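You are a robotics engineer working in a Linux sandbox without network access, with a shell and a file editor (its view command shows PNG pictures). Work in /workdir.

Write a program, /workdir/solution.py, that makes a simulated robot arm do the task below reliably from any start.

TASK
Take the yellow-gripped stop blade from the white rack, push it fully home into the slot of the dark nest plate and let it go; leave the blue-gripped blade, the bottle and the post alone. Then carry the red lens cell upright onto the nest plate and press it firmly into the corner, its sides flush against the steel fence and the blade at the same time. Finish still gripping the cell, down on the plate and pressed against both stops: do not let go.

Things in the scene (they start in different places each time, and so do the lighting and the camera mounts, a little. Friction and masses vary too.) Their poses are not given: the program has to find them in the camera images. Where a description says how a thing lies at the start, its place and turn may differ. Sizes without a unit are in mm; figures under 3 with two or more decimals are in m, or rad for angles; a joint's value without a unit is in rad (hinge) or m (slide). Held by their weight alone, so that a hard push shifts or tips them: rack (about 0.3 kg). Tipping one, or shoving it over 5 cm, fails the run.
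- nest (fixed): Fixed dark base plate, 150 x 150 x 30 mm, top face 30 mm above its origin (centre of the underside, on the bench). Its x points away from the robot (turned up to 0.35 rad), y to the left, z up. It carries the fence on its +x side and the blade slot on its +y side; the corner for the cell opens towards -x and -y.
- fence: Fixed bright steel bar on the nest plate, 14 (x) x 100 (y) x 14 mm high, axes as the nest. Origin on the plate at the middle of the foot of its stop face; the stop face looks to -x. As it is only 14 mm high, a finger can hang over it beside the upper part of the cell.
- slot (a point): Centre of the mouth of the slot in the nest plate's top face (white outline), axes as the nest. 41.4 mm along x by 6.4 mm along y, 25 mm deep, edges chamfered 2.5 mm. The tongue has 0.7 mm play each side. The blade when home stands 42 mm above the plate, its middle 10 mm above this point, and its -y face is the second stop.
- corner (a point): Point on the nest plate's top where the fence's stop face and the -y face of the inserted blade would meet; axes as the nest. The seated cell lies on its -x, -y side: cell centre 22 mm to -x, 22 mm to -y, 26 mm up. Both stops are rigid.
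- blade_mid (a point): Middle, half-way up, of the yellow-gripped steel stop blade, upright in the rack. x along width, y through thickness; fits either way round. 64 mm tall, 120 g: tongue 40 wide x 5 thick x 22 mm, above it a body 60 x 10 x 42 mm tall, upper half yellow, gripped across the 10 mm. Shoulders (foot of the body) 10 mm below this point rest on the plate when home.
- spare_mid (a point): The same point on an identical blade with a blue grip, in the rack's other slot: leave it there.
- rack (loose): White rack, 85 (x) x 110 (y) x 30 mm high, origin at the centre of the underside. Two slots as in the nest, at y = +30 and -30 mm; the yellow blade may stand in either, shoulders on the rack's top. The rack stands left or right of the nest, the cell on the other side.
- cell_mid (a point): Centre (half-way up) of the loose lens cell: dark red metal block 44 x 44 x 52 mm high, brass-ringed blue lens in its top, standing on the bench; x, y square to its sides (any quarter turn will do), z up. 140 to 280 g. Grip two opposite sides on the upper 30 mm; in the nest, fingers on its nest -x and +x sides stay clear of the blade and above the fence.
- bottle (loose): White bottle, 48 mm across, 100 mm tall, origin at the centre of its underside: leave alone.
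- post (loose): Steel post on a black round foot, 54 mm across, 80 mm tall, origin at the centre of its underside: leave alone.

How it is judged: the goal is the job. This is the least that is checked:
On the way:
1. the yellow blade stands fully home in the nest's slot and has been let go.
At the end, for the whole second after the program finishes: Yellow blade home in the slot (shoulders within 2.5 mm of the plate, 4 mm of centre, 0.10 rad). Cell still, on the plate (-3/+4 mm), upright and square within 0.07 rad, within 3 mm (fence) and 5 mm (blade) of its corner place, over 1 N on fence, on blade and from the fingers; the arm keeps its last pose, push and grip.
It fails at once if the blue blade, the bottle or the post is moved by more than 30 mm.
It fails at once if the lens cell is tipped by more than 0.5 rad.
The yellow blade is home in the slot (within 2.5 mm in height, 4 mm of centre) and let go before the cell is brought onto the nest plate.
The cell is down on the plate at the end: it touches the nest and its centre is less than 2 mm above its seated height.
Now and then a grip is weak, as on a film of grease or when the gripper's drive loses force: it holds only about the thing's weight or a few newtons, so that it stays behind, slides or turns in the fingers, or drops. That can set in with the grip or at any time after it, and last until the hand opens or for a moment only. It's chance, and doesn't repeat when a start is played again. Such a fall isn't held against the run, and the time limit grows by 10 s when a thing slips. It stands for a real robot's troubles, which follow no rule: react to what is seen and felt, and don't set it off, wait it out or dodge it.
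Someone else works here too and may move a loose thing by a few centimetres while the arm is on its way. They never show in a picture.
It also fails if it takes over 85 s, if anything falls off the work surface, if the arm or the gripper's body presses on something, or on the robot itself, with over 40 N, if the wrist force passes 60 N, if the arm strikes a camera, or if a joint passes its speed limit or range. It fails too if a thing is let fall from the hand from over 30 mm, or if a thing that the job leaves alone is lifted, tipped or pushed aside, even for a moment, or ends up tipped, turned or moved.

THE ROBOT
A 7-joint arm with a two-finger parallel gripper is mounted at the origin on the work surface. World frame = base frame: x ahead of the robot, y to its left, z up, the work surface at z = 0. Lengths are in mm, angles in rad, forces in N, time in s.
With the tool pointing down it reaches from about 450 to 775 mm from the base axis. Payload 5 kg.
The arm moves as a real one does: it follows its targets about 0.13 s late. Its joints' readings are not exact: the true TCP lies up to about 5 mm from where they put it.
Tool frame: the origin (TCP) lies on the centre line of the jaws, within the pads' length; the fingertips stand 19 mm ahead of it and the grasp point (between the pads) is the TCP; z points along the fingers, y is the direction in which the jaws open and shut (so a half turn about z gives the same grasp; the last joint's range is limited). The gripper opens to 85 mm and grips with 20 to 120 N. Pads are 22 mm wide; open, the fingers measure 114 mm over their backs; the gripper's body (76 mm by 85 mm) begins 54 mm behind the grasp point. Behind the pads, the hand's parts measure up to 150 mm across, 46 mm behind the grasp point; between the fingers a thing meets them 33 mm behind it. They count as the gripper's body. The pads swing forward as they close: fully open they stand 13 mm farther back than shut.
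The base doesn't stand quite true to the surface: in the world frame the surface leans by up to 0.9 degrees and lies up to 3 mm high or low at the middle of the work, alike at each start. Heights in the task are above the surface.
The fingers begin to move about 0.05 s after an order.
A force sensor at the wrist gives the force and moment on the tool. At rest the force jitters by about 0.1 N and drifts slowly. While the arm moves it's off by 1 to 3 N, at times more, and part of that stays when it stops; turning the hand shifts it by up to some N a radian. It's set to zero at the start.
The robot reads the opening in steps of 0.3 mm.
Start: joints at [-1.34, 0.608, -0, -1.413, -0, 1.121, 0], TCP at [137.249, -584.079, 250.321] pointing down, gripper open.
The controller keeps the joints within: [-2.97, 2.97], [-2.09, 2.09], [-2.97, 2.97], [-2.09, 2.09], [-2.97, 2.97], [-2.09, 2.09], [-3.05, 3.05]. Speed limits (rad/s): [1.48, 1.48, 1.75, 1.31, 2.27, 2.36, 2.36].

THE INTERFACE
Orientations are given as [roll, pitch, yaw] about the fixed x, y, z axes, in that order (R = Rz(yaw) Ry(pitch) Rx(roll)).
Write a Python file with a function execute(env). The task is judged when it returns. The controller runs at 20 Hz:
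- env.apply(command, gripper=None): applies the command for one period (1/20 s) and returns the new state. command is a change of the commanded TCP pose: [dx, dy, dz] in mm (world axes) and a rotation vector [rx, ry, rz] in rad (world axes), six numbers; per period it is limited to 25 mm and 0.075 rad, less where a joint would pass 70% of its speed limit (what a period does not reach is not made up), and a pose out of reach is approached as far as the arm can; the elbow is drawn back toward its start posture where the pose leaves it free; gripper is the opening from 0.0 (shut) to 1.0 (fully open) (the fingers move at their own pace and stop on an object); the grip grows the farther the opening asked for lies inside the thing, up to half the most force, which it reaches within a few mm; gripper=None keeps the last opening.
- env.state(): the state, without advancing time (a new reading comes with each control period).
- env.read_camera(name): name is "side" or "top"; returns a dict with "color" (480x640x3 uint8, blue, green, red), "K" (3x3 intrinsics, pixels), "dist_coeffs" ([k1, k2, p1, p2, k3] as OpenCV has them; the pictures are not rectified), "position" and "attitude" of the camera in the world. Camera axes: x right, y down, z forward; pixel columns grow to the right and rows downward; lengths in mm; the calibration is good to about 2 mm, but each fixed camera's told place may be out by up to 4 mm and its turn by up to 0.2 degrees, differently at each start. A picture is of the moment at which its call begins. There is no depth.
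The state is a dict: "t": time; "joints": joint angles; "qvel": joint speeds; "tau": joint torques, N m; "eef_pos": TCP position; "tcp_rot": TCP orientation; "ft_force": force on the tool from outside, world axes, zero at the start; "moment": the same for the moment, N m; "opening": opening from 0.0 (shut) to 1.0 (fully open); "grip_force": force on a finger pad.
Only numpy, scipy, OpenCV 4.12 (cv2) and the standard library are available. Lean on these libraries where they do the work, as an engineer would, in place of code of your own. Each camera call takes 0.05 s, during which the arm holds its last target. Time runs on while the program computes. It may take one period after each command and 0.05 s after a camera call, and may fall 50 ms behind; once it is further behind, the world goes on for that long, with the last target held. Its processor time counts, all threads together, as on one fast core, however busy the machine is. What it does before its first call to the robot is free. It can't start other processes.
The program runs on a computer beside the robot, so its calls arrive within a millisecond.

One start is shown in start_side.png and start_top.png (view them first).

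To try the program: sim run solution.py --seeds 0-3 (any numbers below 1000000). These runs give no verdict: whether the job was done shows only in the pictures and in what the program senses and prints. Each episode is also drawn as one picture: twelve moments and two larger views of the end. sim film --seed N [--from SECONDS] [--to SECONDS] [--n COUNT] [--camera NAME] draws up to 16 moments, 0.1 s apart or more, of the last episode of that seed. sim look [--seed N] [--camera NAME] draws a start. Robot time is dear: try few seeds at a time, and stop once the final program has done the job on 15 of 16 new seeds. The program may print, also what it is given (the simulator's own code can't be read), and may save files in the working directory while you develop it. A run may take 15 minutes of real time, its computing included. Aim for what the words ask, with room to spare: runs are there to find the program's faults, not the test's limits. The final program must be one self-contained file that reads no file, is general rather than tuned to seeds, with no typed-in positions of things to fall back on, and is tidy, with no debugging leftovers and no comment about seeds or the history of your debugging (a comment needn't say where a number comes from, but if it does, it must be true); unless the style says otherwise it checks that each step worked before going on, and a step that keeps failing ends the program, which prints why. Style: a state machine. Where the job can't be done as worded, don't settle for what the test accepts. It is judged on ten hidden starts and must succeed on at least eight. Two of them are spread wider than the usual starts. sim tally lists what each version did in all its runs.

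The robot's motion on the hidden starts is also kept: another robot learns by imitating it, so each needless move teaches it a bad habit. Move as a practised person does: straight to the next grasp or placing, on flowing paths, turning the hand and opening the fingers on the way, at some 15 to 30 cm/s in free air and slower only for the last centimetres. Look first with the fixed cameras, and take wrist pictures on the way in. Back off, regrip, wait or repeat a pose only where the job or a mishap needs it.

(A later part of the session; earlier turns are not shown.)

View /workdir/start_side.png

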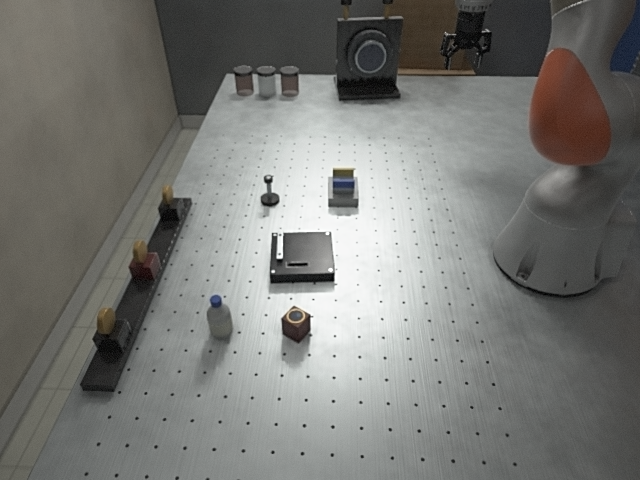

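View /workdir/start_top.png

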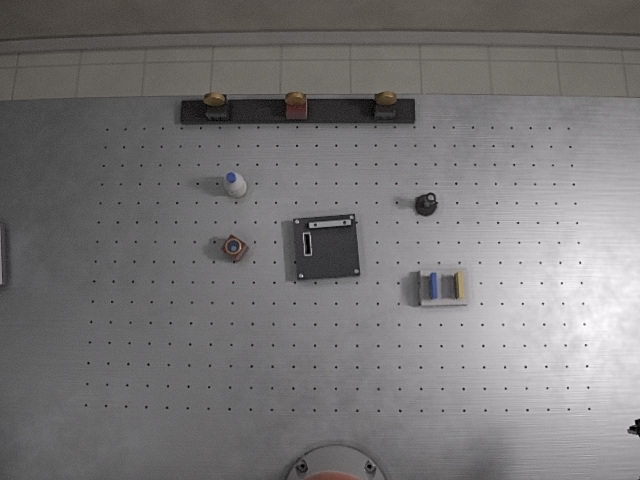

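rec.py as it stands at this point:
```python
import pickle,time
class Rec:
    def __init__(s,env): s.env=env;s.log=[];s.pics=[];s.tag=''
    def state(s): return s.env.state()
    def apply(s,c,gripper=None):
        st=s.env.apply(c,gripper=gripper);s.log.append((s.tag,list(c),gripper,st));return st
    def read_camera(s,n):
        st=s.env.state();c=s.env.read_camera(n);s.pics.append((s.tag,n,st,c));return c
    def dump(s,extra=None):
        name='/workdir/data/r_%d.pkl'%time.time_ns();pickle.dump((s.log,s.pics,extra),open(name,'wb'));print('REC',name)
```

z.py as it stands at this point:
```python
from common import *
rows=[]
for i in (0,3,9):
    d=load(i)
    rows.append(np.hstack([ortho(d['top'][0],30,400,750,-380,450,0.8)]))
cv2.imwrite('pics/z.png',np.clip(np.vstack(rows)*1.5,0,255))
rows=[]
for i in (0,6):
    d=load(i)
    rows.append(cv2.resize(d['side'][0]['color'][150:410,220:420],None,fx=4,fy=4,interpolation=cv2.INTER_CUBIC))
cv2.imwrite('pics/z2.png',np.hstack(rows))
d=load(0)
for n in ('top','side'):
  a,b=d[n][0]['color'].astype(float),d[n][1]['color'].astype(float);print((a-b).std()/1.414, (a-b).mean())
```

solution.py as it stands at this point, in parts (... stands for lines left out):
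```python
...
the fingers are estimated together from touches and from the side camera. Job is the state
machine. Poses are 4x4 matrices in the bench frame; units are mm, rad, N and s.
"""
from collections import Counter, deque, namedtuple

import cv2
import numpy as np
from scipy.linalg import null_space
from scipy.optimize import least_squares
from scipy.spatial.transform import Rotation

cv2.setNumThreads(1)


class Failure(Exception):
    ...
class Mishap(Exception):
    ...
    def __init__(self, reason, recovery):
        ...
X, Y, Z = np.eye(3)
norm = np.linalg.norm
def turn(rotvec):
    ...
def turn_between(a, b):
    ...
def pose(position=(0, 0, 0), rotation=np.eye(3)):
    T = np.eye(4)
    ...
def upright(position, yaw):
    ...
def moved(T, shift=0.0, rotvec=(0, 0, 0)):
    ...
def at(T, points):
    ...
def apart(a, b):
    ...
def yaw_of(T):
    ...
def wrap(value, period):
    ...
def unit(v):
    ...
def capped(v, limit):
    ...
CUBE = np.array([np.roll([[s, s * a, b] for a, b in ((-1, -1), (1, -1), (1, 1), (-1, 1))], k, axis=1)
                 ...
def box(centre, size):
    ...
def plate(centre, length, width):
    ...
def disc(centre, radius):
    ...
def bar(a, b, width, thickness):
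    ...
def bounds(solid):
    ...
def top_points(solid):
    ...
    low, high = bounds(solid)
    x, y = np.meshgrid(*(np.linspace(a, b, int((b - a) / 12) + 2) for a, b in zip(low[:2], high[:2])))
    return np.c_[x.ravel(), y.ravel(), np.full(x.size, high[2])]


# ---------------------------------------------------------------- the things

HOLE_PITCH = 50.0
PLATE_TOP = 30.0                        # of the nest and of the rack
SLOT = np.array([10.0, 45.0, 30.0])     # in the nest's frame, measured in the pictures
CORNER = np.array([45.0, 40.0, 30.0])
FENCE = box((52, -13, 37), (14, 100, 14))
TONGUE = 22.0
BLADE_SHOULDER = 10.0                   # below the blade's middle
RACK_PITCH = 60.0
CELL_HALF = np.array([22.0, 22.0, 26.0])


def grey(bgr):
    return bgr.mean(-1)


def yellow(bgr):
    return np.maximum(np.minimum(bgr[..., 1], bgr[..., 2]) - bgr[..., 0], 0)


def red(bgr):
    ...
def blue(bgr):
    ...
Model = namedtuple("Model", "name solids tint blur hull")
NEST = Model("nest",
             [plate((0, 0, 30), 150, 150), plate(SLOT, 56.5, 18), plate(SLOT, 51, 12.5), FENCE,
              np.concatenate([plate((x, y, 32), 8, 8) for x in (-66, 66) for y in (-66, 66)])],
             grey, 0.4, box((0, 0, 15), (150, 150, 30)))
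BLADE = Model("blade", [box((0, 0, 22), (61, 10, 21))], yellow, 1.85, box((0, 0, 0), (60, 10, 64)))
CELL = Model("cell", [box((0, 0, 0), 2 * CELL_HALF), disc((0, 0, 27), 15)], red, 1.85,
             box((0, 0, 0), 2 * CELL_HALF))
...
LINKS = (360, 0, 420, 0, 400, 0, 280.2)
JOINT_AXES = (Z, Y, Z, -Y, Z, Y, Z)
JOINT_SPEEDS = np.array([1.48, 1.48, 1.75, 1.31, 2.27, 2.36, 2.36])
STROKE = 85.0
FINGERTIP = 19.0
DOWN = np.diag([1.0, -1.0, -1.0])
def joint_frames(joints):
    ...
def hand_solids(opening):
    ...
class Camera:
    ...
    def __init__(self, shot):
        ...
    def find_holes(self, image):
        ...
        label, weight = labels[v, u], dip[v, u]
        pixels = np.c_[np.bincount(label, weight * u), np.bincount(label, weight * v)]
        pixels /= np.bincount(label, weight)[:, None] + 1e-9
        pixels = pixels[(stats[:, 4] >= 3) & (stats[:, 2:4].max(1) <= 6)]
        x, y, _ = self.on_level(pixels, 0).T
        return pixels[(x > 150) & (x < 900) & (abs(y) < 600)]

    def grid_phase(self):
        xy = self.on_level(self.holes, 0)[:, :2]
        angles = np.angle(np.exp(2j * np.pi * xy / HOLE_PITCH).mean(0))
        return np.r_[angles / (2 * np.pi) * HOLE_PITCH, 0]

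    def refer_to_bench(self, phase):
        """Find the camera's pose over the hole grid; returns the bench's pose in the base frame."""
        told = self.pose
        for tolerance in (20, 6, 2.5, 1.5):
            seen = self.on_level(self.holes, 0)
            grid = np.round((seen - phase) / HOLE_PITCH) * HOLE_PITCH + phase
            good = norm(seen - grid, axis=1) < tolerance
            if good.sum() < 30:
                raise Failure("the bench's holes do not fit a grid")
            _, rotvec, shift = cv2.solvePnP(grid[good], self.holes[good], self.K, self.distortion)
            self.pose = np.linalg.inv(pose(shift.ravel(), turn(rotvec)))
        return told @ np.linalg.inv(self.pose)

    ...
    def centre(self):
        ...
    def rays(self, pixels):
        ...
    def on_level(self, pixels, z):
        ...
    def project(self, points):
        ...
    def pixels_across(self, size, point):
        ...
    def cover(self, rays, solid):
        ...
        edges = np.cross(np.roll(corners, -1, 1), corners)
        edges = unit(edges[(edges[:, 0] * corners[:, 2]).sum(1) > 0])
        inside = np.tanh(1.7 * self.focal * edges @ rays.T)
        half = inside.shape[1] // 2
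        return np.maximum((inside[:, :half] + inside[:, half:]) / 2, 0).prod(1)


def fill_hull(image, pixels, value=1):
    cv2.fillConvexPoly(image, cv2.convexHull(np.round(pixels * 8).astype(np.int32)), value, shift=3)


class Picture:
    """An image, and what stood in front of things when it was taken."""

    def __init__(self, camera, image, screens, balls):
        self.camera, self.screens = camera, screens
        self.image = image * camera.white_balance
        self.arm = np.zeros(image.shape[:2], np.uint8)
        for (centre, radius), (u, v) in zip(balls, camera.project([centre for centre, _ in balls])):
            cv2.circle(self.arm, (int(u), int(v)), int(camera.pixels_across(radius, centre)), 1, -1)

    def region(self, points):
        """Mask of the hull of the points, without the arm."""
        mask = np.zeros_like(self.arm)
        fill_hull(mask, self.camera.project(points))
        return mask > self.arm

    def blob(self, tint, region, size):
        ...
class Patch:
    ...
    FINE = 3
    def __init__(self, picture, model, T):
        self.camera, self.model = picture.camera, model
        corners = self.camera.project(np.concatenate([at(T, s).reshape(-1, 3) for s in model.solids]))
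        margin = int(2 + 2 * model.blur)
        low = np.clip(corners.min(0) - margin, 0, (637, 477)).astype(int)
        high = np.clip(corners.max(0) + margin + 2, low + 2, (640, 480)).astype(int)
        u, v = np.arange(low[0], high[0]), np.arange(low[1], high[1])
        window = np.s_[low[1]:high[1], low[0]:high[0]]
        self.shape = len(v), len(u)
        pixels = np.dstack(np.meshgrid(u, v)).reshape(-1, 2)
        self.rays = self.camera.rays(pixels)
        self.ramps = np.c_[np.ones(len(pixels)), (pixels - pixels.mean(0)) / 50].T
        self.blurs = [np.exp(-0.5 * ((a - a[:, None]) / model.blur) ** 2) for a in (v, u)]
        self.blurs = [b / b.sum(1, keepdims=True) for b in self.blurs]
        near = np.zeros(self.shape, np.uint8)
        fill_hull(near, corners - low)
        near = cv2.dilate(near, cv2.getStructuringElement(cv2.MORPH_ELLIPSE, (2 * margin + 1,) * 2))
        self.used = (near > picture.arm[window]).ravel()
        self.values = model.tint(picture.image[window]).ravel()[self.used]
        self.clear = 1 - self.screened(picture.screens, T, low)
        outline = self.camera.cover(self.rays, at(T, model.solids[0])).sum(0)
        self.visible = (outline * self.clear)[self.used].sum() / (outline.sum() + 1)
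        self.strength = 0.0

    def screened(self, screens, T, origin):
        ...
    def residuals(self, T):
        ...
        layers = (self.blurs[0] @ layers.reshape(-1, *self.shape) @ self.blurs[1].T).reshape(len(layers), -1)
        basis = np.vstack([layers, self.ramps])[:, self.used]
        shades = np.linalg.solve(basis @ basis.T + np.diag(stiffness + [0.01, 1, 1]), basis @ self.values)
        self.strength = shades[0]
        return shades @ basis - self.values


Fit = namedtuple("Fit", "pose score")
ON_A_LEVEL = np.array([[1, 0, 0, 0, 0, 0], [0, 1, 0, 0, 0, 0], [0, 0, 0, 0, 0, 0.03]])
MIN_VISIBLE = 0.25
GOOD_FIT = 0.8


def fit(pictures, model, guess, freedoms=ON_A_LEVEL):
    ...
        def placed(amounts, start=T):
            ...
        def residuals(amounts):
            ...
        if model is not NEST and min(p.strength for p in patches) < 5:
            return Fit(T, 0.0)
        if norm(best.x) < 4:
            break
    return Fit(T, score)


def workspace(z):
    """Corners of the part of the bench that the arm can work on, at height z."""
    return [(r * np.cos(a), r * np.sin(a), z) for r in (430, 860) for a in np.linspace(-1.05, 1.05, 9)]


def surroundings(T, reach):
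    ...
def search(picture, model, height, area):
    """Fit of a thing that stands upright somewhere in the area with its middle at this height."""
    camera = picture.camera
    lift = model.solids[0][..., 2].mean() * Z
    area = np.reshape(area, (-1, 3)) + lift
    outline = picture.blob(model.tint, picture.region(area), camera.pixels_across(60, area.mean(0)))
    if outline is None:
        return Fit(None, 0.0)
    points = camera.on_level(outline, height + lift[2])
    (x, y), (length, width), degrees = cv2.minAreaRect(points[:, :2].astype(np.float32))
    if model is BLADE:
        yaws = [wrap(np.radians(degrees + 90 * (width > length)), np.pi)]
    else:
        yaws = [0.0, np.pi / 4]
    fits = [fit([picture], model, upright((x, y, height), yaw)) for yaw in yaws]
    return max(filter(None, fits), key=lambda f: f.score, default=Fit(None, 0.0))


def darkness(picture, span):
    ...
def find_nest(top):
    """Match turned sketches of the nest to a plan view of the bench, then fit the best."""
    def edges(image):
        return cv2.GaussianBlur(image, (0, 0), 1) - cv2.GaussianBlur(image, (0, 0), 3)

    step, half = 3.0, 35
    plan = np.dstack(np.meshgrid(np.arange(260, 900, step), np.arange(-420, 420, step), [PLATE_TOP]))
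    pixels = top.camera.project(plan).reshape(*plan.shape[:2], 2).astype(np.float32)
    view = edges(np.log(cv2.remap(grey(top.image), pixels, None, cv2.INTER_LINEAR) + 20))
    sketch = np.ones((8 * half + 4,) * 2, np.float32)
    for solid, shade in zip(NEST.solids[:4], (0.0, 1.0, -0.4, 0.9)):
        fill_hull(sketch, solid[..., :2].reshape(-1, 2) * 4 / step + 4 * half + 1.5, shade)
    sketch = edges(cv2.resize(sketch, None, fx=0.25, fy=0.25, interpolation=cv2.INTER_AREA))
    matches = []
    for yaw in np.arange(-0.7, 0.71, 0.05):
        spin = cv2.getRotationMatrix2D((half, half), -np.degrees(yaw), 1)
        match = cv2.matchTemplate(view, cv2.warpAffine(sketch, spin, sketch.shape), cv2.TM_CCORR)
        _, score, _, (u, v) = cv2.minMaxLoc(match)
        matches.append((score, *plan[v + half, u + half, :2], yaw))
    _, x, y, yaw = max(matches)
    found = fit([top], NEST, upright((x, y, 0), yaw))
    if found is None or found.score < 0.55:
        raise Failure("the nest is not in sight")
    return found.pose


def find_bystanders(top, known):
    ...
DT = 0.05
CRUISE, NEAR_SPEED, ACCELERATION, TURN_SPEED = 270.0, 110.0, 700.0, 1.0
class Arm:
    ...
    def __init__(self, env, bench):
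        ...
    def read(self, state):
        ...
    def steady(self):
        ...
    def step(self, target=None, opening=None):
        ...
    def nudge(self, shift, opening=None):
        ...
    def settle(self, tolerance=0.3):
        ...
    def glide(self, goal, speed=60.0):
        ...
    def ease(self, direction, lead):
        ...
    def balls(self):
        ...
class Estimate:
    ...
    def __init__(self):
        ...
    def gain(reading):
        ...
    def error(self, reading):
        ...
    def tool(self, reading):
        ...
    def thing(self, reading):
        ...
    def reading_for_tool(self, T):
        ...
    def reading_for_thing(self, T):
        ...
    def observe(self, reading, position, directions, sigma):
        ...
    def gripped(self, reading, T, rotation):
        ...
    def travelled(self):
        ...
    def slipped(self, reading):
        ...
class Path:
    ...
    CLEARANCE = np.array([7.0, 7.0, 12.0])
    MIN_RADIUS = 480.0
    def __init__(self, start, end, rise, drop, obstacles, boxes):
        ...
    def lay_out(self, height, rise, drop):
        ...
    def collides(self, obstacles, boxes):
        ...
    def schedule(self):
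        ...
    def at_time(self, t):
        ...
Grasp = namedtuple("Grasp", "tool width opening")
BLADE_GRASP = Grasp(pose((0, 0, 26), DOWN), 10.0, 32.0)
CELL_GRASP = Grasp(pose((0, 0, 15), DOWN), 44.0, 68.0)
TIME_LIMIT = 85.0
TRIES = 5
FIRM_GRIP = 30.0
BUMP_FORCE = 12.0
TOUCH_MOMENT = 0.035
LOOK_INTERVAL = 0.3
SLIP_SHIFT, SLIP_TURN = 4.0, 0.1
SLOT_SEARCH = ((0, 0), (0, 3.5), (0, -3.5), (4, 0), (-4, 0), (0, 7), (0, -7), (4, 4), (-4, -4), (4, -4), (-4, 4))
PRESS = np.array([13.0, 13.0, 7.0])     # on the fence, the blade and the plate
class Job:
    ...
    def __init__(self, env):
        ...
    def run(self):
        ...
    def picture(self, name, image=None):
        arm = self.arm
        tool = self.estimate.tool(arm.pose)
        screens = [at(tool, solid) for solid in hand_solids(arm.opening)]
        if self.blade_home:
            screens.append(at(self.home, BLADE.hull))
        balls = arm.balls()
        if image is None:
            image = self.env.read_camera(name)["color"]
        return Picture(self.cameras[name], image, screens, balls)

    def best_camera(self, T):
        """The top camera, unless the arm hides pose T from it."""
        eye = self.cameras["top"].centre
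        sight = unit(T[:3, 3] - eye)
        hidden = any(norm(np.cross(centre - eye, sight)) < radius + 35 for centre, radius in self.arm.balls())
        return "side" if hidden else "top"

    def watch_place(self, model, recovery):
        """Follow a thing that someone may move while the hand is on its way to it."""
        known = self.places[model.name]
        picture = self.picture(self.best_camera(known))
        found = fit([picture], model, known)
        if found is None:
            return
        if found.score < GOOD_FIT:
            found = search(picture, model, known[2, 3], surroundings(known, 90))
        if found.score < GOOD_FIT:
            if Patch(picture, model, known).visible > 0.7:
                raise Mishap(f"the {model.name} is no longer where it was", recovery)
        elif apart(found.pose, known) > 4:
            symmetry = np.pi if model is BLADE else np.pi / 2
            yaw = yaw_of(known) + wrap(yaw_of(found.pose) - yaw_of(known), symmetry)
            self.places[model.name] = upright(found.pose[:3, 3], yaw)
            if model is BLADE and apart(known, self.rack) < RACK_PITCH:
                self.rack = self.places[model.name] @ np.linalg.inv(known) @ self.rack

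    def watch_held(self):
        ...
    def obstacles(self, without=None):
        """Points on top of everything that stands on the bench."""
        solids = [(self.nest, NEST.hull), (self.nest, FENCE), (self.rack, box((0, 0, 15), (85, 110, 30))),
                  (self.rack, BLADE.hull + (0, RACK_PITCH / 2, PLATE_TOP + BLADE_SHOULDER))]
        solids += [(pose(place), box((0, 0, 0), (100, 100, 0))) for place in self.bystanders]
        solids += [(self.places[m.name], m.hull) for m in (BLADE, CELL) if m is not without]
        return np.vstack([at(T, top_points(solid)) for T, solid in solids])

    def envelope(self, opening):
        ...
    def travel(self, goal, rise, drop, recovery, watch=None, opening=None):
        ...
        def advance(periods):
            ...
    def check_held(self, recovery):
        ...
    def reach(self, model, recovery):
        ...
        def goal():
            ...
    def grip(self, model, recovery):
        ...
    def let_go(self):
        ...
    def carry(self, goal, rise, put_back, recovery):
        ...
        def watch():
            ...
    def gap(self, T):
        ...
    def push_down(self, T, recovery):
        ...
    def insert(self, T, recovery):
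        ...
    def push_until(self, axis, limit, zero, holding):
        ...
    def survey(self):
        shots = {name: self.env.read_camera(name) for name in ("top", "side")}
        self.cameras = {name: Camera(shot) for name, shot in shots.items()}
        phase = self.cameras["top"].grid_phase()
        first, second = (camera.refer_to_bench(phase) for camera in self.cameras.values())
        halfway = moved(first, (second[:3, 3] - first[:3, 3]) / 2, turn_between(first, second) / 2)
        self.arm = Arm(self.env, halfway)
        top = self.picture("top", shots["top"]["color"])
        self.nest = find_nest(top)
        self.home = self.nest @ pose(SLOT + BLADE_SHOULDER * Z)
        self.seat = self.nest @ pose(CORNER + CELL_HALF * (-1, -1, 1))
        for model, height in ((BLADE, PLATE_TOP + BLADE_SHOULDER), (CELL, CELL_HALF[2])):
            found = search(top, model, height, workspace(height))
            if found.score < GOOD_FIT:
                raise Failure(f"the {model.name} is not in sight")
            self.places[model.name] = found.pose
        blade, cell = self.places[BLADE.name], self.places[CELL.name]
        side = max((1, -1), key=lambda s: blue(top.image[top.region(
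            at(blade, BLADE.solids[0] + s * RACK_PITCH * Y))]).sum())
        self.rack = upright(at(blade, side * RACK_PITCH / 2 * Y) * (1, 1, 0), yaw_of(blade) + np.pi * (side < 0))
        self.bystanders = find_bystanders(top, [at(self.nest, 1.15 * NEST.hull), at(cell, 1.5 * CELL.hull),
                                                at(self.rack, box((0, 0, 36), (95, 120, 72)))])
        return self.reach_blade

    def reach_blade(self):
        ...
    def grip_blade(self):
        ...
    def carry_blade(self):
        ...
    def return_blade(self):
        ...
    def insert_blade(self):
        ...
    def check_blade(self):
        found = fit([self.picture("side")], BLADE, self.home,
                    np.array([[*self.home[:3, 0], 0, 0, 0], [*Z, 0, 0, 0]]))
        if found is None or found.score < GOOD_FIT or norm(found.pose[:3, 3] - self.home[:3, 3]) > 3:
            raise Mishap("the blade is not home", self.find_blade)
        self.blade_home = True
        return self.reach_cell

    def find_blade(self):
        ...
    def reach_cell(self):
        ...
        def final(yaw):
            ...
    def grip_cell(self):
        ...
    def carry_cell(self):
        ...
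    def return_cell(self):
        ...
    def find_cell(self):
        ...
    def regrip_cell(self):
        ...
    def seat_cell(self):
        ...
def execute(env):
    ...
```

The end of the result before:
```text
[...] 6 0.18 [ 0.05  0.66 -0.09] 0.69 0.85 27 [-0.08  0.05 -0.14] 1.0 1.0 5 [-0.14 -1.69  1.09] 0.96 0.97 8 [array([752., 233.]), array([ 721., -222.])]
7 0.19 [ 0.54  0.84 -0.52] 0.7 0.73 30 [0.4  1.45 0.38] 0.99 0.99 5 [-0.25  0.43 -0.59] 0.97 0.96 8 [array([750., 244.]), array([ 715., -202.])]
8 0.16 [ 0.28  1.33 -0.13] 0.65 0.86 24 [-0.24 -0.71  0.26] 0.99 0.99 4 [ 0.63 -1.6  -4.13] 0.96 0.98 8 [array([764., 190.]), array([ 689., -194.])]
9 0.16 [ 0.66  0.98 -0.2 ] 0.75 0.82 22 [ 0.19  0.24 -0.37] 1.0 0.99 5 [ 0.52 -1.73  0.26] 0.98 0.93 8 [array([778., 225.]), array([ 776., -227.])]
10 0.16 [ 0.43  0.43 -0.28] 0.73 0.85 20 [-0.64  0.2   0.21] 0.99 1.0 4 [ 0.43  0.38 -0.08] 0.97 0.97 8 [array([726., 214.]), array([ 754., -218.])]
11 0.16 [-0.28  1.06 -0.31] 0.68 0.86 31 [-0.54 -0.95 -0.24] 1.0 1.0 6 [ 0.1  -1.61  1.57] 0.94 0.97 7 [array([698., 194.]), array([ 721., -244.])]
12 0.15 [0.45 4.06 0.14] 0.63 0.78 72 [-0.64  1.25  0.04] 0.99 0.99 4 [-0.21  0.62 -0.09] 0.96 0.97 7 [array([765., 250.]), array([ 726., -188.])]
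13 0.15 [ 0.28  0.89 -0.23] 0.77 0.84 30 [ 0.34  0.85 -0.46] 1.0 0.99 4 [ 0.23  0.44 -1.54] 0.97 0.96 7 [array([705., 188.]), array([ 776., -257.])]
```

```bash
cd /workdir; cat > dev.py <<'E'
import sys;sys.path.insert(0,'/workdir')
import numpy as np,pickle,time,functools,traceback
import solution as S
from rec import Rec
np.set_printoptions(precision=2,suppress=True,linewidth=200)
def execute(env,hook=None):
    env=Rec(env);job=S.Job(env);notes=[]
    if hook: hook(env,job)
    def wrap(n):
        f=getattr(job,n)
        @functools.wraps(f)
        def g():
            env.tag=n;notes.append('%s@%.1f'%(n,job.arm.time if job.arm else 0));return f()
        setattr(job,n,g)
    for n in dir(job):
        if n=='survey' or n.endswith(('_blade','_cell')): wrap(n)
    of=S.fit;fits=[]
    def fit(p,m,g,*a):
        r=of(p,m,g,*a)
        fits.append((env.tag,job.arm.time,len(env.pics)-1,m.name,g,r and tuple(r),job.estimate.x.copy()))
        return r
    S.fit=fit
    try:
        job.run();ok=True
    except S.Failure as e: print('FAIL',e);ok=False
    except Exception: traceback.print_exc(file=sys.stdout);ok=False
    S.fit=of
    print(' '.join(notes));print('est',job.estimate.x)
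    if ok:
        env.tag='after';ax=job.nest[:3,:3]*(1,1,-1);o=[]
        for i in range(22):
            job.arm.step()
            if i%7==0:o.append((job.no_load-job.arm.force)@ax)
        print('after',*o,'grip',round(job.arm.grip_force),'cell-seat',(job.estimate.thing(job.arm.pose)[:3,3]-job.seat[:3,3])@ax)
    env.read_camera('side')
    env.dump(dict(fits=fits,nest=job.nest,bench=job.arm.bench,places=job.places))
E
cat > show.py <<'E'
import sys,pickle,glob,numpy as np,solution as S
np.set_printoptions(precision=2,suppress=True,linewidth=200,floatmode='fixed')
f=sys.argv[1]
f=sorted(glob.glob('data/r_*'))[int(f)] if len(f)<4 else glob.glob('data/r_*'+f+'*')[0]
log,pics,ex=pickle.load(open(f,'rb'));R=(ex['bench']@ex['nest'])[:3,:3];Ni=np.linalg.inv(ex['bench']@ex['nest'])
for a in sys.argv[2:]:
  if a=='fits':
    for tag,t,k,m,g,r,x in ex['fits']:
        print(tag,round(t,2),k,pics[k][1],m,g[:3,3],*((r[0][:3,3]-g[:3,3],S.turn_between(g,r[0]),round(r[1],2)) if r else [None]))
  else:
    for tag,c,g,s in log:
        if tag==a or ('-' in a and float(a.split('-')[0])<=s['t']<=float(a.split('-')[1])): print(tag[:8],'%.2f'%s['t'],np.array(c[:3])@R,'g%.1f'%(g*85),S.at(Ni,s['eef_pos']),'F',s['ft_force']@R,'M',s['moment']@R,'%.1f %.0f'%(s['opening']*85,s['grip_force']))
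E
sim run dev.py --seeds 2; python3 show.py -1 fits grip_blade insert_blade grip_cell seat_cell
```

```text
seed 2: ran (22.09 s, 0.14 s of it while the program computed)
  peaks (forces smoothed over 0.04 s; joint_speed as a share of its limit): {'wrist_N': 14.92, 'joint_speed': 0.4}
  printed:
    5.1 s, carry_blade: the blade is slipping
    7.4 s: the tongue missed the slot
    8.6 s: the tongue missed the slot
    9.7 s: the tongue missed the slot
    11.4 s: the tongue missed the slot
    13.1 s: the tongue missed the slot
    14.4 s: the tongue missed the slot
    15.7 s: the tongue missed the slot
    16.9 s: the tongue missed the slot
    18.2 s: the tongue missed the slot
    19.3 s: the tongue missed the slot
    20.5 s: the tongue missed the slot
    FAIL the blade does not go into the slot
    survey@0.0 reach_blade@0.1 grip_blade@3.4 carry_blade@4.4 return_blade@5.1
    est [ 0.16  0.32 -0.46  0.05  0.39 -0.52  8.44 -0.   25.08]
    REC /workdir/data/r_1799222159273877721.pkl
seed 2 drawn, picture: /workdir/pics/film_16_2.png
1 run
survey 0.1 1 side nest [626.00  18.00   0.00] [-0.88  1.38  0.00] [ 0.00  0.00 -0.03] 0.79
survey 0.1 1 side blade [ 586.13 -200.09   40.00] [-0.82  0.38  0.00] [ 0.00  0.00 -0.01] 0.99
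survey 0.1 1 side cell [531.82 310.77  26.00] [-2.42 -3.29  0.00] [0.00 0.00 0.24] 0.97
survey 0.1 1 side cell [531.82 310.77  26.00] [-2.42 -3.29  0.00] [ 0.00  0.00 -0.55] 0.97
reach_blade 0.69 2 top blade [ 585.31 -199.71   40.00] [ 0.24 -0.06  0.00] [0.00 0.00 0.00] 0.99
reach_blade 0.99 3 top blade [ 585.31 -199.71   40.00] [ 0.24 -0.05  0.00] [0.00 0.00 0.00] 0.99
reach_blade 1.29 4 top blade [ 585.31 -199.71   40.00] [ 0.23 -0.04  0.00] [ 0.00  0.00 -0.00] 0.99
reach_blade 1.59 5 top blade [ 585.31 -199.71   40.00] [ 0.15 -0.02  0.00] [ 0.00  0.00 -0.00] 0.99
reach_blade 1.89 6 top blade [ 585.31 -199.71   40.00] [ 0.28 -0.11  0.00] [ 0.00  0.00 -0.00] 0.99
reach_blade 2.19 7 top blade [ 585.31 -199.71   40.00] [ 0.19 -0.06  0.00] [ 0.00  0.00 -0.00] 0.99
reach_blade 2.49 8 side blade [ 585.31 -199.71   40.00] [0.20 0.85 0.00] [ 0.00  0.00 -0.01] 1.0
reach_blade 2.79 9 side blade [ 585.31 -199.71   40.00] [0.04 0.75 0.00] [ 0.00  0.00 -0.00] 1.0
carry_blade 4.89 10 side blade [ 585.09 -199.76   68.79] [8.64 0.11 0.69] [-0.09 -0.32  0.00] 0.86
return_blade 7.44 11 side blade [ 585.60 -199.79   53.24] [ 3.18 -0.54  1.06] [ 0.01  0.04 -0.00] 0.84
return_blade 8.64 12 side blade [ 586.21 -196.26   62.06] [-1.65  0.14 -0.35] [ 0.02  0.08 -0.00] 0.88
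return_blade 9.74 13 side blade [ 584.41 -203.07   61.99] [-1.06  0.22 -0.41] [0.00 0.00 0.00] 0.88
return_blade 11.39 14 side blade [ 589.35 -200.80   55.55] [-1.31  0.16 -0.36] [ 0.01  0.03 -0.00] 0.9
return_blade 13.09 15 side blade [ 581.55 -198.69   57.20] [ 0.85 -0.13  0.26] [-0.01 -0.03  0.00] 0.87
return_blade 14.39 16 side blade [ 587.17 -192.96   61.68] [ 0.33  0.03 -0.01] [ 0.00  0.00 -0.00] 0.87
return_blade 15.74 17 side blade [ 583.51 -206.38   61.64] [ 0.22 -0.15  0.24] [-0.00 -0.01 -0.00] 0.88
return_blade 16.94 18 side blade [ 590.24 -196.94   61.93] [ 0.18  0.10 -0.12] [ 0.00  0.00 -0.00] 0.86
return_blade 18.19 19 side blade [ 580.45 -202.51   61.55] [ 0.33 -0.18  0.29] [-0.00 -0.01 -0.00] 0.87
return_blade 19.34 20 side blade [ 588.14 -204.62   61.98] [-0.25  0.06 -0.11] [ 0.00  0.01 -0.00] 0.88
return_blade 20.54 21 side blade [ 582.56 -194.81   61.93] [ 0.33  0.02 -0.00] [-0.00 -0.00  0.00] 0.88
grip_bla 3.44 [0.00 0.00 0.00] g27.7 [  23.19 -221.45   66.17] F [0.43 0.14 0.12] M [-0.01  0.01  0.02] 31.9 0
grip_bla 3.49 [0.00 0.00 0.00] g26.5 [  23.21 -221.46   66.07] F [ 0.34 -0.04 -0.00] M [0.01 0.02 0.00] 28.1 0
grip_bla 3.54 [0.00 0.00 0.00] g25.3 [  23.23 -221.45   66.04] F [ 0.49 -0.01  0.17] M [-0.01  0.01  0.02] 26.6 0
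grip_bla 3.59 [0.00 0.00 0.00] g24.1 [  23.23 -221.46   66.00] F [ 0.56 -0.09  0.19] M [-0.00  0.01  0.00] 25.4 0
grip_bla 3.64 [0.00 0.00 0.00] g22.9 [  23.23 -221.46   66.00] F [0.46 0.10 0.36] M [0.01 0.02 0.01] 24.2 0
grip_bla 3.69 [0.00 0.00 0.00] g21.7 [  23.23 -221.47   65.99] F [0.46 0.12 0.29] M [-0.01  0.01  0.01] 23.1 0
grip_bla 3.74 [0.00 0.00 0.00] g20.5 [  23.23 -221.46   65.99] F [ 0.55 -0.03  0.27] M [-0.01  0.00  0.01] 21.9 0
grip_bla 3.79 [0.00 0.00 0.00] g19.3 [  23.24 -221.45   66.00] F [0.46 0.02 0.26] M [0.00 0.01 0.02] 20.7 0
grip_bla 3.84 [0.00 0.00 0.00] g18.1 [  23.24 -221.46   66.00] F [0.33 0.14 0.35] M [ 0.01  0.01 -0.00] 19.5 0
grip_bla 3.89 [0.00 0.00 0.00] g16.9 [  23.24 -221.46   65.99] F [0.45 0.11 0.31] M [-0.01  0.01 -0.00] 18.0 0
grip_bla 3.94 [0.00 0.00 0.00] g15.7 [  23.24 -221.46   66.00] F [0.61 0.26 0.41] M [-0.01  0.02 -0.00] 16.8 0
grip_bla 3.99 [0.00 0.00 0.00] g14.5 [  23.23 -221.47   65.99] F [ 0.50 -0.01  0.24] M [-0.01 -0.00  0.01] 15.7 0
grip_bla 4.04 [0.00 0.00 0.00] g13.3 [  23.24 -221.47   66.00] F [ 0.39 -0.01  0.43] M [-0.01  0.01  0.01] 14.5 0
grip_bla 4.09 [0.00 0.00 0.00] g12.1 [  23.24 -221.46   66.00] F [ 0.53 -0.00  0.55] M [-0.01  0.00  0.01] 13.3 0
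grip_bla 4.14 [0.00 0.00 0.00] g10.9 [  23.24 -221.47   66.00] F [ 0.39 -0.05  0.39] M [-0.01  0.02  0.00] 12.1 0
grip_bla 4.19 [0.00 0.00 0.00] g9.7 [  23.23 -221.48   65.99] F [ 0.40 -0.23  0.40] M [-0.07  0.01  0.01] 10.9 0
grip_bla 4.24 [ 0.01 -0.50 -0.00] g10.9 [  23.25 -221.51   66.01] F [ 0.22 -0.28  0.71] M [-0.07  0.03  0.02] 9.8 6
grip_bla 4.29 [ 0.00 -0.22 -0.00] g10.9 [  23.24 -221.61   66.00] F [0.47 0.37 0.24] M [0.01 0.01 0.01] 10.9 0
grip_bla 4.34 [0.00 0.00 0.00] g9.5 [  23.25 -221.84   66.00] F [0.76 0.20 0.33] M [-0.01  0.01  0.01] 10.9 0
grip_bla 4.39 [0.00 0.00 0.00] g0.0 [  23.27 -222.01   66.02] F [0.67 0.47 1.18] M [0.07 0.00 0.01] 9.8 12
grip_bla 4.44 [0.00 0.00 0.00] g0.0 [  23.34 -222.06   66.12] F [0.66 0.86 2.42] M [0.08 0.08 0.01] 8.9 59
```

```bash
cd /workdir; cat > crops.py <<'E'
import sys,pickle,glob,numpy as np,cv2,solution as S
from scipy.spatial.transform import Rotation
f=sys.argv[1]
f=sorted(glob.glob('data/r_*'))[int(f)] if len(f)<4 else glob.glob('data/r_*'+f+'*')[0]
log,pics,ex=pickle.load(open(f,'rb'))
cams={'top':S.Camera(pics[0][3]),'side':S.Camera(pics[1][3])};ph=cams['top'].grid_phase()
for c in cams.values(): c.refer_to_bench(ph)
M={m.name:m for m in (S.BLADE,S.CELL,S.NEST)};al=[]
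last={x[2]:x for x in ex['fits']}
ks=[int(a) for a in sys.argv[2:]] or [k for k in range(2,len(pics)) if pics[k][1]=='side']
for k in ks:
    tag,n,st,c=pics[k];cam=cams[n];e=S.Estimate();x=last.get(k)
    if x: e.x=x[6]
    T=e.tool(np.linalg.inv(ex['bench'])@S.pose(st['eef_pos'],Rotation.from_euler('xyz',st['tcp_rot']).as_matrix()))
    u,v=cam.project((x[4] if x else T)[:3,3]+(0,0,15))[0].round().astype(int);h=32;z=5
    im=cv2.resize(cv2.getRectSubPix(c['color'],(2*h+1,2*h+1),(int(u),int(v))),None,fx=z,fy=z,interpolation=cv2.INTER_CUBIC);im=np.clip(im*(130/im.mean()),0,255).astype(np.uint8)
    def dr(s,col): cv2.polylines(im,[cv2.convexHull(((cam.project(s)-(u-h,v-h)+.5)*z).astype(np.int32))],True,col,1)
    for i in (0,6): dr(S.at(T,S.hand_solids(st['opening']*85)[i]),(255,255,0))
    if x and x[5]: dr(S.at(x[5][0],M[x[3]].solids[0]),(0,0,255))
    cv2.putText(im,'%d %s %.1f'%(k,tag,st['t']),(3,14),0,.5,(0,255,0));al.append(im)
al+=[al[0]*0]*(-len(al)%5)
cv2.imwrite('pics/z.png',np.vstack([np.hstack(al[i:i+5]) for i in range(0,len(al),5)]))
E
python3 crops.py -1 8 9 10 11 12 13 14 15 16 17
```

View /workdir/pics/z.png

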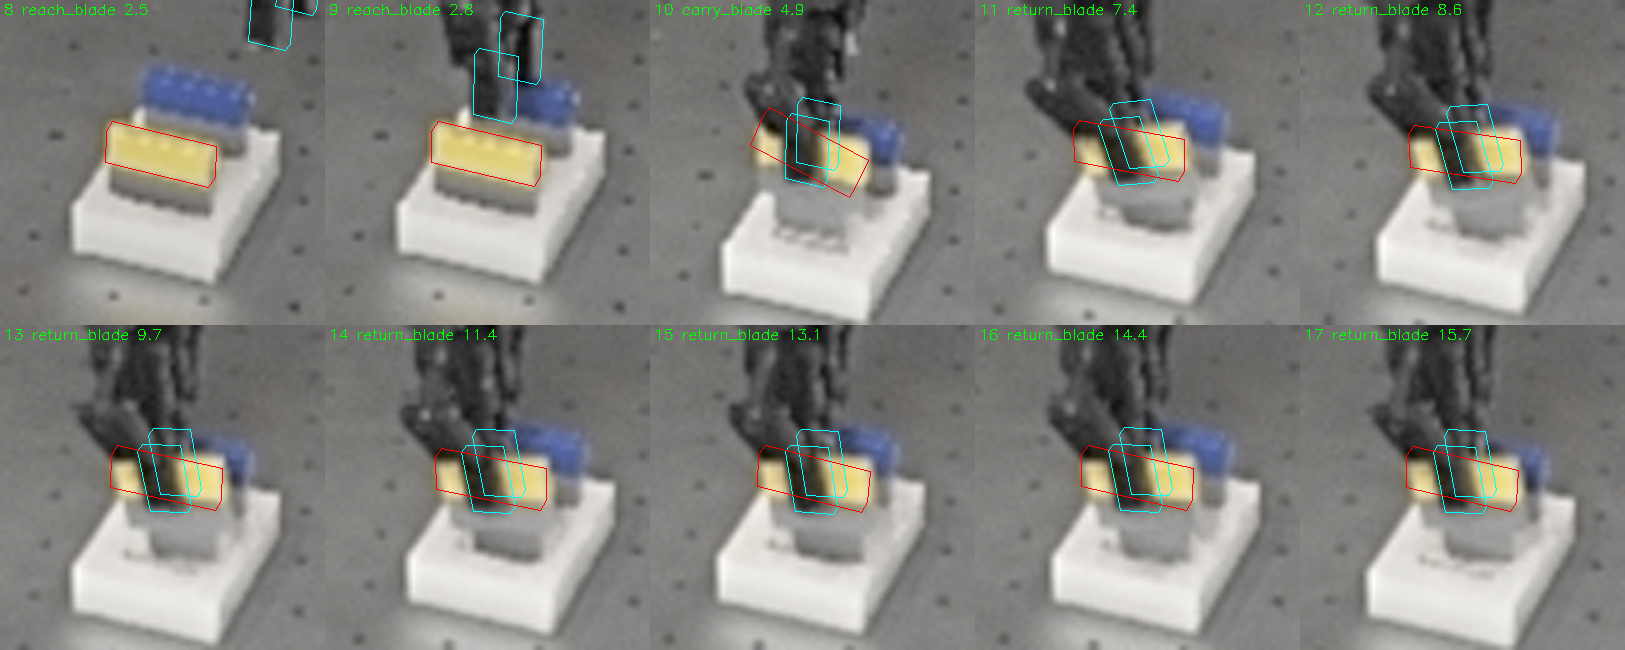

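```bash
cd /workdir; python3 - <<'E'
s=open('solution.py').read()
def rep(a,b,n=1):
    global s
    assert s.count(a)>=1,a
    s=s.replace(a,b)
def between(a,b,new):
    global s
    i=s.index(a);j=s.index(b,i);s=s[:i]+new+s[j:]
rep("from scipy.linalg import null_space\n","from scipy import ndimage\nfrom scipy.linalg import null_space\n")
rep("HOLE_PITCH = 50.0\n","HOLE_PITCH = 50.0                       # the bench's holes lie on this grid about the base axis\n")
rep("np.maximum(np.minimum(bgr[..., 1], bgr[..., 2]) - bgr[..., 0], 0)","bgr[..., 1] - bgr[..., 0]")
between("    def grid_phase","    def refer_to_bench","")
rep("def refer_to_bench(self, phase)","def refer_to_bench(self)")
rep("np.round((seen - phase) / HOLE_PITCH) * HOLE_PITCH + phase","np.round(seen / HOLE_PITCH) * HOLE_PITCH")
between("class Picture:","    def region(",'''class Picture:
    """An image, with the robot (hand solids, arm spheres) and the standing blades as they were."""

    def __init__(self, camera, image, hand, balls, spare=None, stop=None):
        self.camera, self.hand, self.spare, self.stop = camera, hand, spare, stop
        self.image = image * camera.white_balance
        self.arm = np.zeros(image.shape[:2], np.uint8)
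        for (centre, radius), (u, v) in zip(balls, camera.project([centre for centre, _ in balls])):
            cv2.circle(self.arm, (int(u), int(v)), int(camera.pixels_across(radius, centre)), 1, -1)

''')
between("        self.clear = 1 - self.screened","Fit = namedtuple",'''        self.origin = low
        in_front = self.in_front_of(T)
        self.hand = self.silhouette(filter(in_front, picture.hand))
        self.clear = np.ones(len(pixels))
        self.backdrop = np.zeros((1, len(pixels)))
        if model is BLADE and picture.spare is not None:
            self.backdrop += self.camera.cover(self.rays, picture.spare).sum(0)
            self.backdrop *= 1 - self.silhouette(picture.hand).ravel()
        if model is CELL and picture.stop is not None and in_front(picture.stop):
            self.clear -= self.silhouette([picture.stop]).ravel()
        outline = self.camera.cover(self.rays, at(T, model.solids[0])).sum(0)
        self.visible = (outline * self.clear * (1 - self.hand.ravel()))[self.used].sum() / (outline.sum() + 1)
        self.strength = 0.0

    def in_front_of(self, T):
        """Test of whether a solid is on the camera's side of the thing at pose T."""
        towards = self.camera.centre - T[:3, 3]
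        steep = towards[2] > 2 * norm(towards[:2])
        if self.model is BLADE and not steep:
            normal = T[:3, 1] * np.sign(T[:3, 1] @ towards)
        else:
            normal = towards * (1, 1, steep)
        return lambda solid: (solid.mean((0, 1)) - T[:3, 3]) @ normal > 0

    def silhouette(self, solids):
        fine = np.zeros(np.multiply(self.shape, self.FINE), np.float32)
        for solid in solids:
            fill_hull(fine, (self.camera.project(solid) - self.origin + 0.5) * self.FINE - 0.5)
        return cv2.resize(fine, self.shape[::-1], interpolation=cv2.INTER_AREA).astype(float)

    def residuals(self, T, hand_shift):
        """Likeness at pose T minus picture. Each solid has a free shade, its faces differ little."""
        clear = self.clear * (1 - ndimage.shift(self.hand, hand_shift, order=1, mode="nearest").ravel())
        layers, stiffness = self.backdrop, [1.0]
        for solid in self.model.solids:
            faces = self.camera.cover(self.rays, at(T, solid)) * clear
            whole = faces.sum(0, keepdims=True)
            layers = np.vstack([layers * (1 - whole), whole, faces])
            stiffness += [0.01] + [2.0] * len(faces)
        layers = (self.blurs[0] @ layers.reshape(-1, *self.shape) @ self.blurs[1].T).reshape(len(layers), -1)
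        basis = np.vstack([layers, self.ramps])[:, self.used]
        shades = np.linalg.solve(basis @ basis.T + np.diag(stiffness + [0.01, 1, 1]), basis @ self.values)
        self.strength = shades[1]
        return shades @ basis - self.values


''')
between("def fit(","def workspace",'''def fit(picture, model, guess, freedoms=ON_A_LEVEL):
    """Best pose near the guess, along the given twists; None if the thing would be hidden.

    Where the hand covers part of the thing, its shift in the picture is fitted too. The score
    is the share of the pixels' variance that the model explains."""
    T, score, count = guess, 0.0, len(freedoms)
    for _ in range(3):
        patch = Patch(picture, model, T)
        if patch.visible < MIN_VISIBLE:
            return None if T is guess else Fit(T, 0.0)
        spread = norm(patch.values - patch.values.mean()) + 1
        priors = np.r_[np.full(count, 0.002), [0.012, 0.012] if patch.hand.any() else []]

        def placed(amounts, start=T):
            twist = amounts[:count] @ freedoms
            return moved(start, twist[:3], twist[3:])

        def residuals(amounts):
            hand_shift = 0.4 * amounts[count:] if len(amounts) > count else 0.0
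            return np.r_[patch.residuals(placed(amounts), hand_shift) / spread, priors * amounts]

        best = least_squares(residuals, np.zeros(len(priors)), x_scale=4.0, ftol=0.003, max_nfev=8)
        T, score = placed(best.x), 1 - 2 * best.cost
        if model is not NEST and patch.strength < 5:
            return Fit(T, 0.0)
        if norm(best.x[:count]) < 4:
            break
    return Fit(T, score)


''')
rep("fit([picture],","fit(picture,");rep("fit([top],","fit(top,");rep('fit([self.picture("side")],','fit(self.picture("side"),')
between("        screens = [at(tool","    def best_camera",'''        hand, balls = [at(tool, solid) for solid in hand_solids(arm.opening)], arm.balls()
        spare = None if self.rack is None else at(self.rack, BLADE.solids[0] + SPARE)
        stop = at(self.home, BLADE.hull) if self.blade_home else None
        if image is None:
            image = self.env.read_camera(name)["color"]
        return Picture(self.cameras[name], image, hand, balls, spare, stop)

''')
rep("RACK_PITCH = 60.0\n","RACK_PITCH = 60.0\nSPARE = np.array([0, RACK_PITCH / 2, PLATE_TOP + BLADE_SHOULDER])   # the rack's y is taken towards it\n")
rep("BLADE.hull + (0, RACK_PITCH / 2, PLATE_TOP + BLADE_SHOULDER)","BLADE.hull + SPARE")
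between('        phase = self.cameras["top"]','        top = self.picture("top", shots','''        self.arm = Arm(self.env, bench_pose([camera.refer_to_bench() for camera in self.cameras.values()]))
''')
rep("def fill_hull(",'''def bench_pose(estimates):
    """The bench's pose in the base frame: the cameras' mean for its lean and its height."""
    middle = 550.0 * X
    lean = turn(np.mean([turn_between(pose(), T) for T in estimates], axis=0) * (1, 1, 0))
    height = np.mean([at(T, middle)[2] for T in estimates])
    return pose(middle + height * Z - lean @ middle, lean)


def fill_hull(''')
open('solution.py','w').write(s)
E
sed -i "s/;ph=cams\['top'\].grid_phase()//; s/refer_to_bench(ph)/refer_to_bench()/" crops.py
cat > t6.py <<'E'
import sys,pickle,glob,time,numpy as np,cv2,solution as S
np.set_printoptions(precision=2,suppress=True,linewidth=200,floatmode='fixed')
class E:
    def __init__(s,pics): s.pics=pics;s.k=0
    def read_camera(s,n): s.k+=1;return s.pics[s.k-1][3]
    def state(s): return s.pics[0][2]
rows=[]
ol=S.least_squares
def ls(*a,**k):
    global best;best=ol(*a,**k);return best
S.least_squares=ls
oP=S.Patch.residuals
def res(s,T,h):
    global P,Rr;P=s;Rr=oP(s,T,h);return Rr
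S.Patch.residuals=res
for f in [sorted(glob.glob('data/r_*'))[int(a)] for a in sys.argv[1:]]:
    log,pics,ex=pickle.load(open(f,'rb'));e=E(pics);j=S.Job(e);j.survey()
    g=[s for t,c,gr,s in log if t in('close','grip_blade')][-1];j.arm.read(g)
    j.estimate.gripped(j.arm.pose,j.places['blade'],S.DOWN)
    for k,(tag,n,st,c) in enumerate(pics):
        if n=='side' and 7<st['opening']*85<11:
            j.arm.read(st);p=j.picture('side',c['color']);T=j.estimate.thing(j.arm.pose)
            sight=S.unit(T[:3,3]-p.camera.centre);a=S.unit(np.cross(sight,S.Z));ac=np.array([a,np.cross(a,sight)])
            fr=np.vstack([np.c_[ac,np.zeros((2,3))],np.r_[0,0,0,.03*j.arm.pose[:3,1]]]);t=time.process_time()
            r=S.fit(p,S.BLADE,T,fr);t=time.process_time()-t
            if r is None: print(k,tag,None);continue
            print(k,tag,T[:3,3],ac@(S.at(r.pose,(0,0,22))-S.at(T,(0,0,22))),'swing %.3f'%(S.turn_between(T,r.pose)@j.arm.pose[:3,1]),'hand',best.x[3:],'score %.3f vis %.2f %dms'%(r.score,P.visible,t*1e3))
            o=[]
            for v in (P.values,P.values+Rr,Rr*3+P.values.max()/2):
                im=np.zeros(P.shape[0]*P.shape[1]);im[P.used]=v/P.values.max()*200+40;o.append(cv2.resize(im.reshape(P.shape).clip(0,255).astype(np.uint8),(150,110),interpolation=0))
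            rows.append(np.hstack(o))
rows+=[rows[0]*0]*(-len(rows)%3)
cv2.imwrite('pics/z.png',np.vstack([np.hstack(rows[i:i+3]) for i in range(0,len(rows),3)]))
E
OMP_NUM_THREADS=1 python3 t6.py 0 1
```

View /workdir/pics/z.png

```text
9 close [ 579.28 -200.23   39.99] [0.71 1.14] swing -0.027 hand [-1.35  1.64] score 0.989 vis 0.51 10ms
11 lift [ 579.33 -200.25   77.86] [0.43 0.80] swing -0.009 hand [-1.32  1.67] score 0.974 vis 0.52 8ms
13 carry [641.85  59.40  69.68] [0.17 2.15] swing -0.005 hand [-2.14  0.25] score 0.979 vis 0.42 9ms
15 insert [642.34  59.49  61.29] [0.32 2.35] swing -0.005 hand [-2.28  0.40] score 0.983 vis 0.41 9ms
10 carry_blade [ 579.13 -200.09   68.79] [-0.32 -0.40] swing 0.008 hand [1.91 0.89] score 0.985 vis 0.56 7ms
11 return_blade [ 572.73 -198.38   58.45] [-0.87 -1.23] swing -0.077 hand [1.21 0.69] score 0.985 vis 0.58 7ms
12 return_blade [ 570.31 -194.07   65.64] [-1.28 -1.10] swing -0.050 hand [1.04 1.01] score 0.984 vis 0.58 8ms
13 return_blade [ 569.80 -201.23   64.60] [-0.90 -0.72] swing -0.032 hand [1.47 1.11] score 0.985 vis 0.58 8ms
14 return_blade [ 575.72 -199.22   58.53] [-1.05 -0.73] swing -0.040 hand [1.14 1.40] score 0.987 vis 0.58 8ms
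15 return_blade [ 569.04 -197.43   60.05] [-1.21 -0.21] swing -0.017 hand [1.80 1.07] score 0.985 vis 0.57 8ms
16 return_blade [ 573.96 -191.50   64.75] [-1.49 -0.56] swing -0.038 hand [2.08 1.09] score 0.982 vis 0.58 8ms
17 return_blade [ 569.97 -204.83   64.79] [-0.72 -0.86] swing -0.019 hand [1.68 1.20] score 0.986 vis 0.58 8ms
18 return_blade [ 576.56 -195.35   64.96] [-1.37 -0.55] swing -0.037 hand [2.66 1.13] score 0.979 vis 0.58 7ms
19 return_blade [ 566.56 -200.87   64.74] [-0.95 -0.79] swing -0.022 hand [1.78 0.95] score 0.986 vis 0.58 9ms
20 return_blade [ 573.99 -202.90   65.02] [-1.13 -0.67] swing -0.016 hand [1.96 1.29] score 0.979 vis 0.58 9ms
21 return_blade [ 568.63 -193.16   64.90] [-1.56 -0.27] swing -0.010 hand [1.74 1.16] score 0.984 vis 0.58 9ms
22 return_blade [ 568.57 -193.14   65.61] [-1.17 -0.40] swing -0.015 hand [1.91 1.19] score 0.983 vis 0.58 9ms
```

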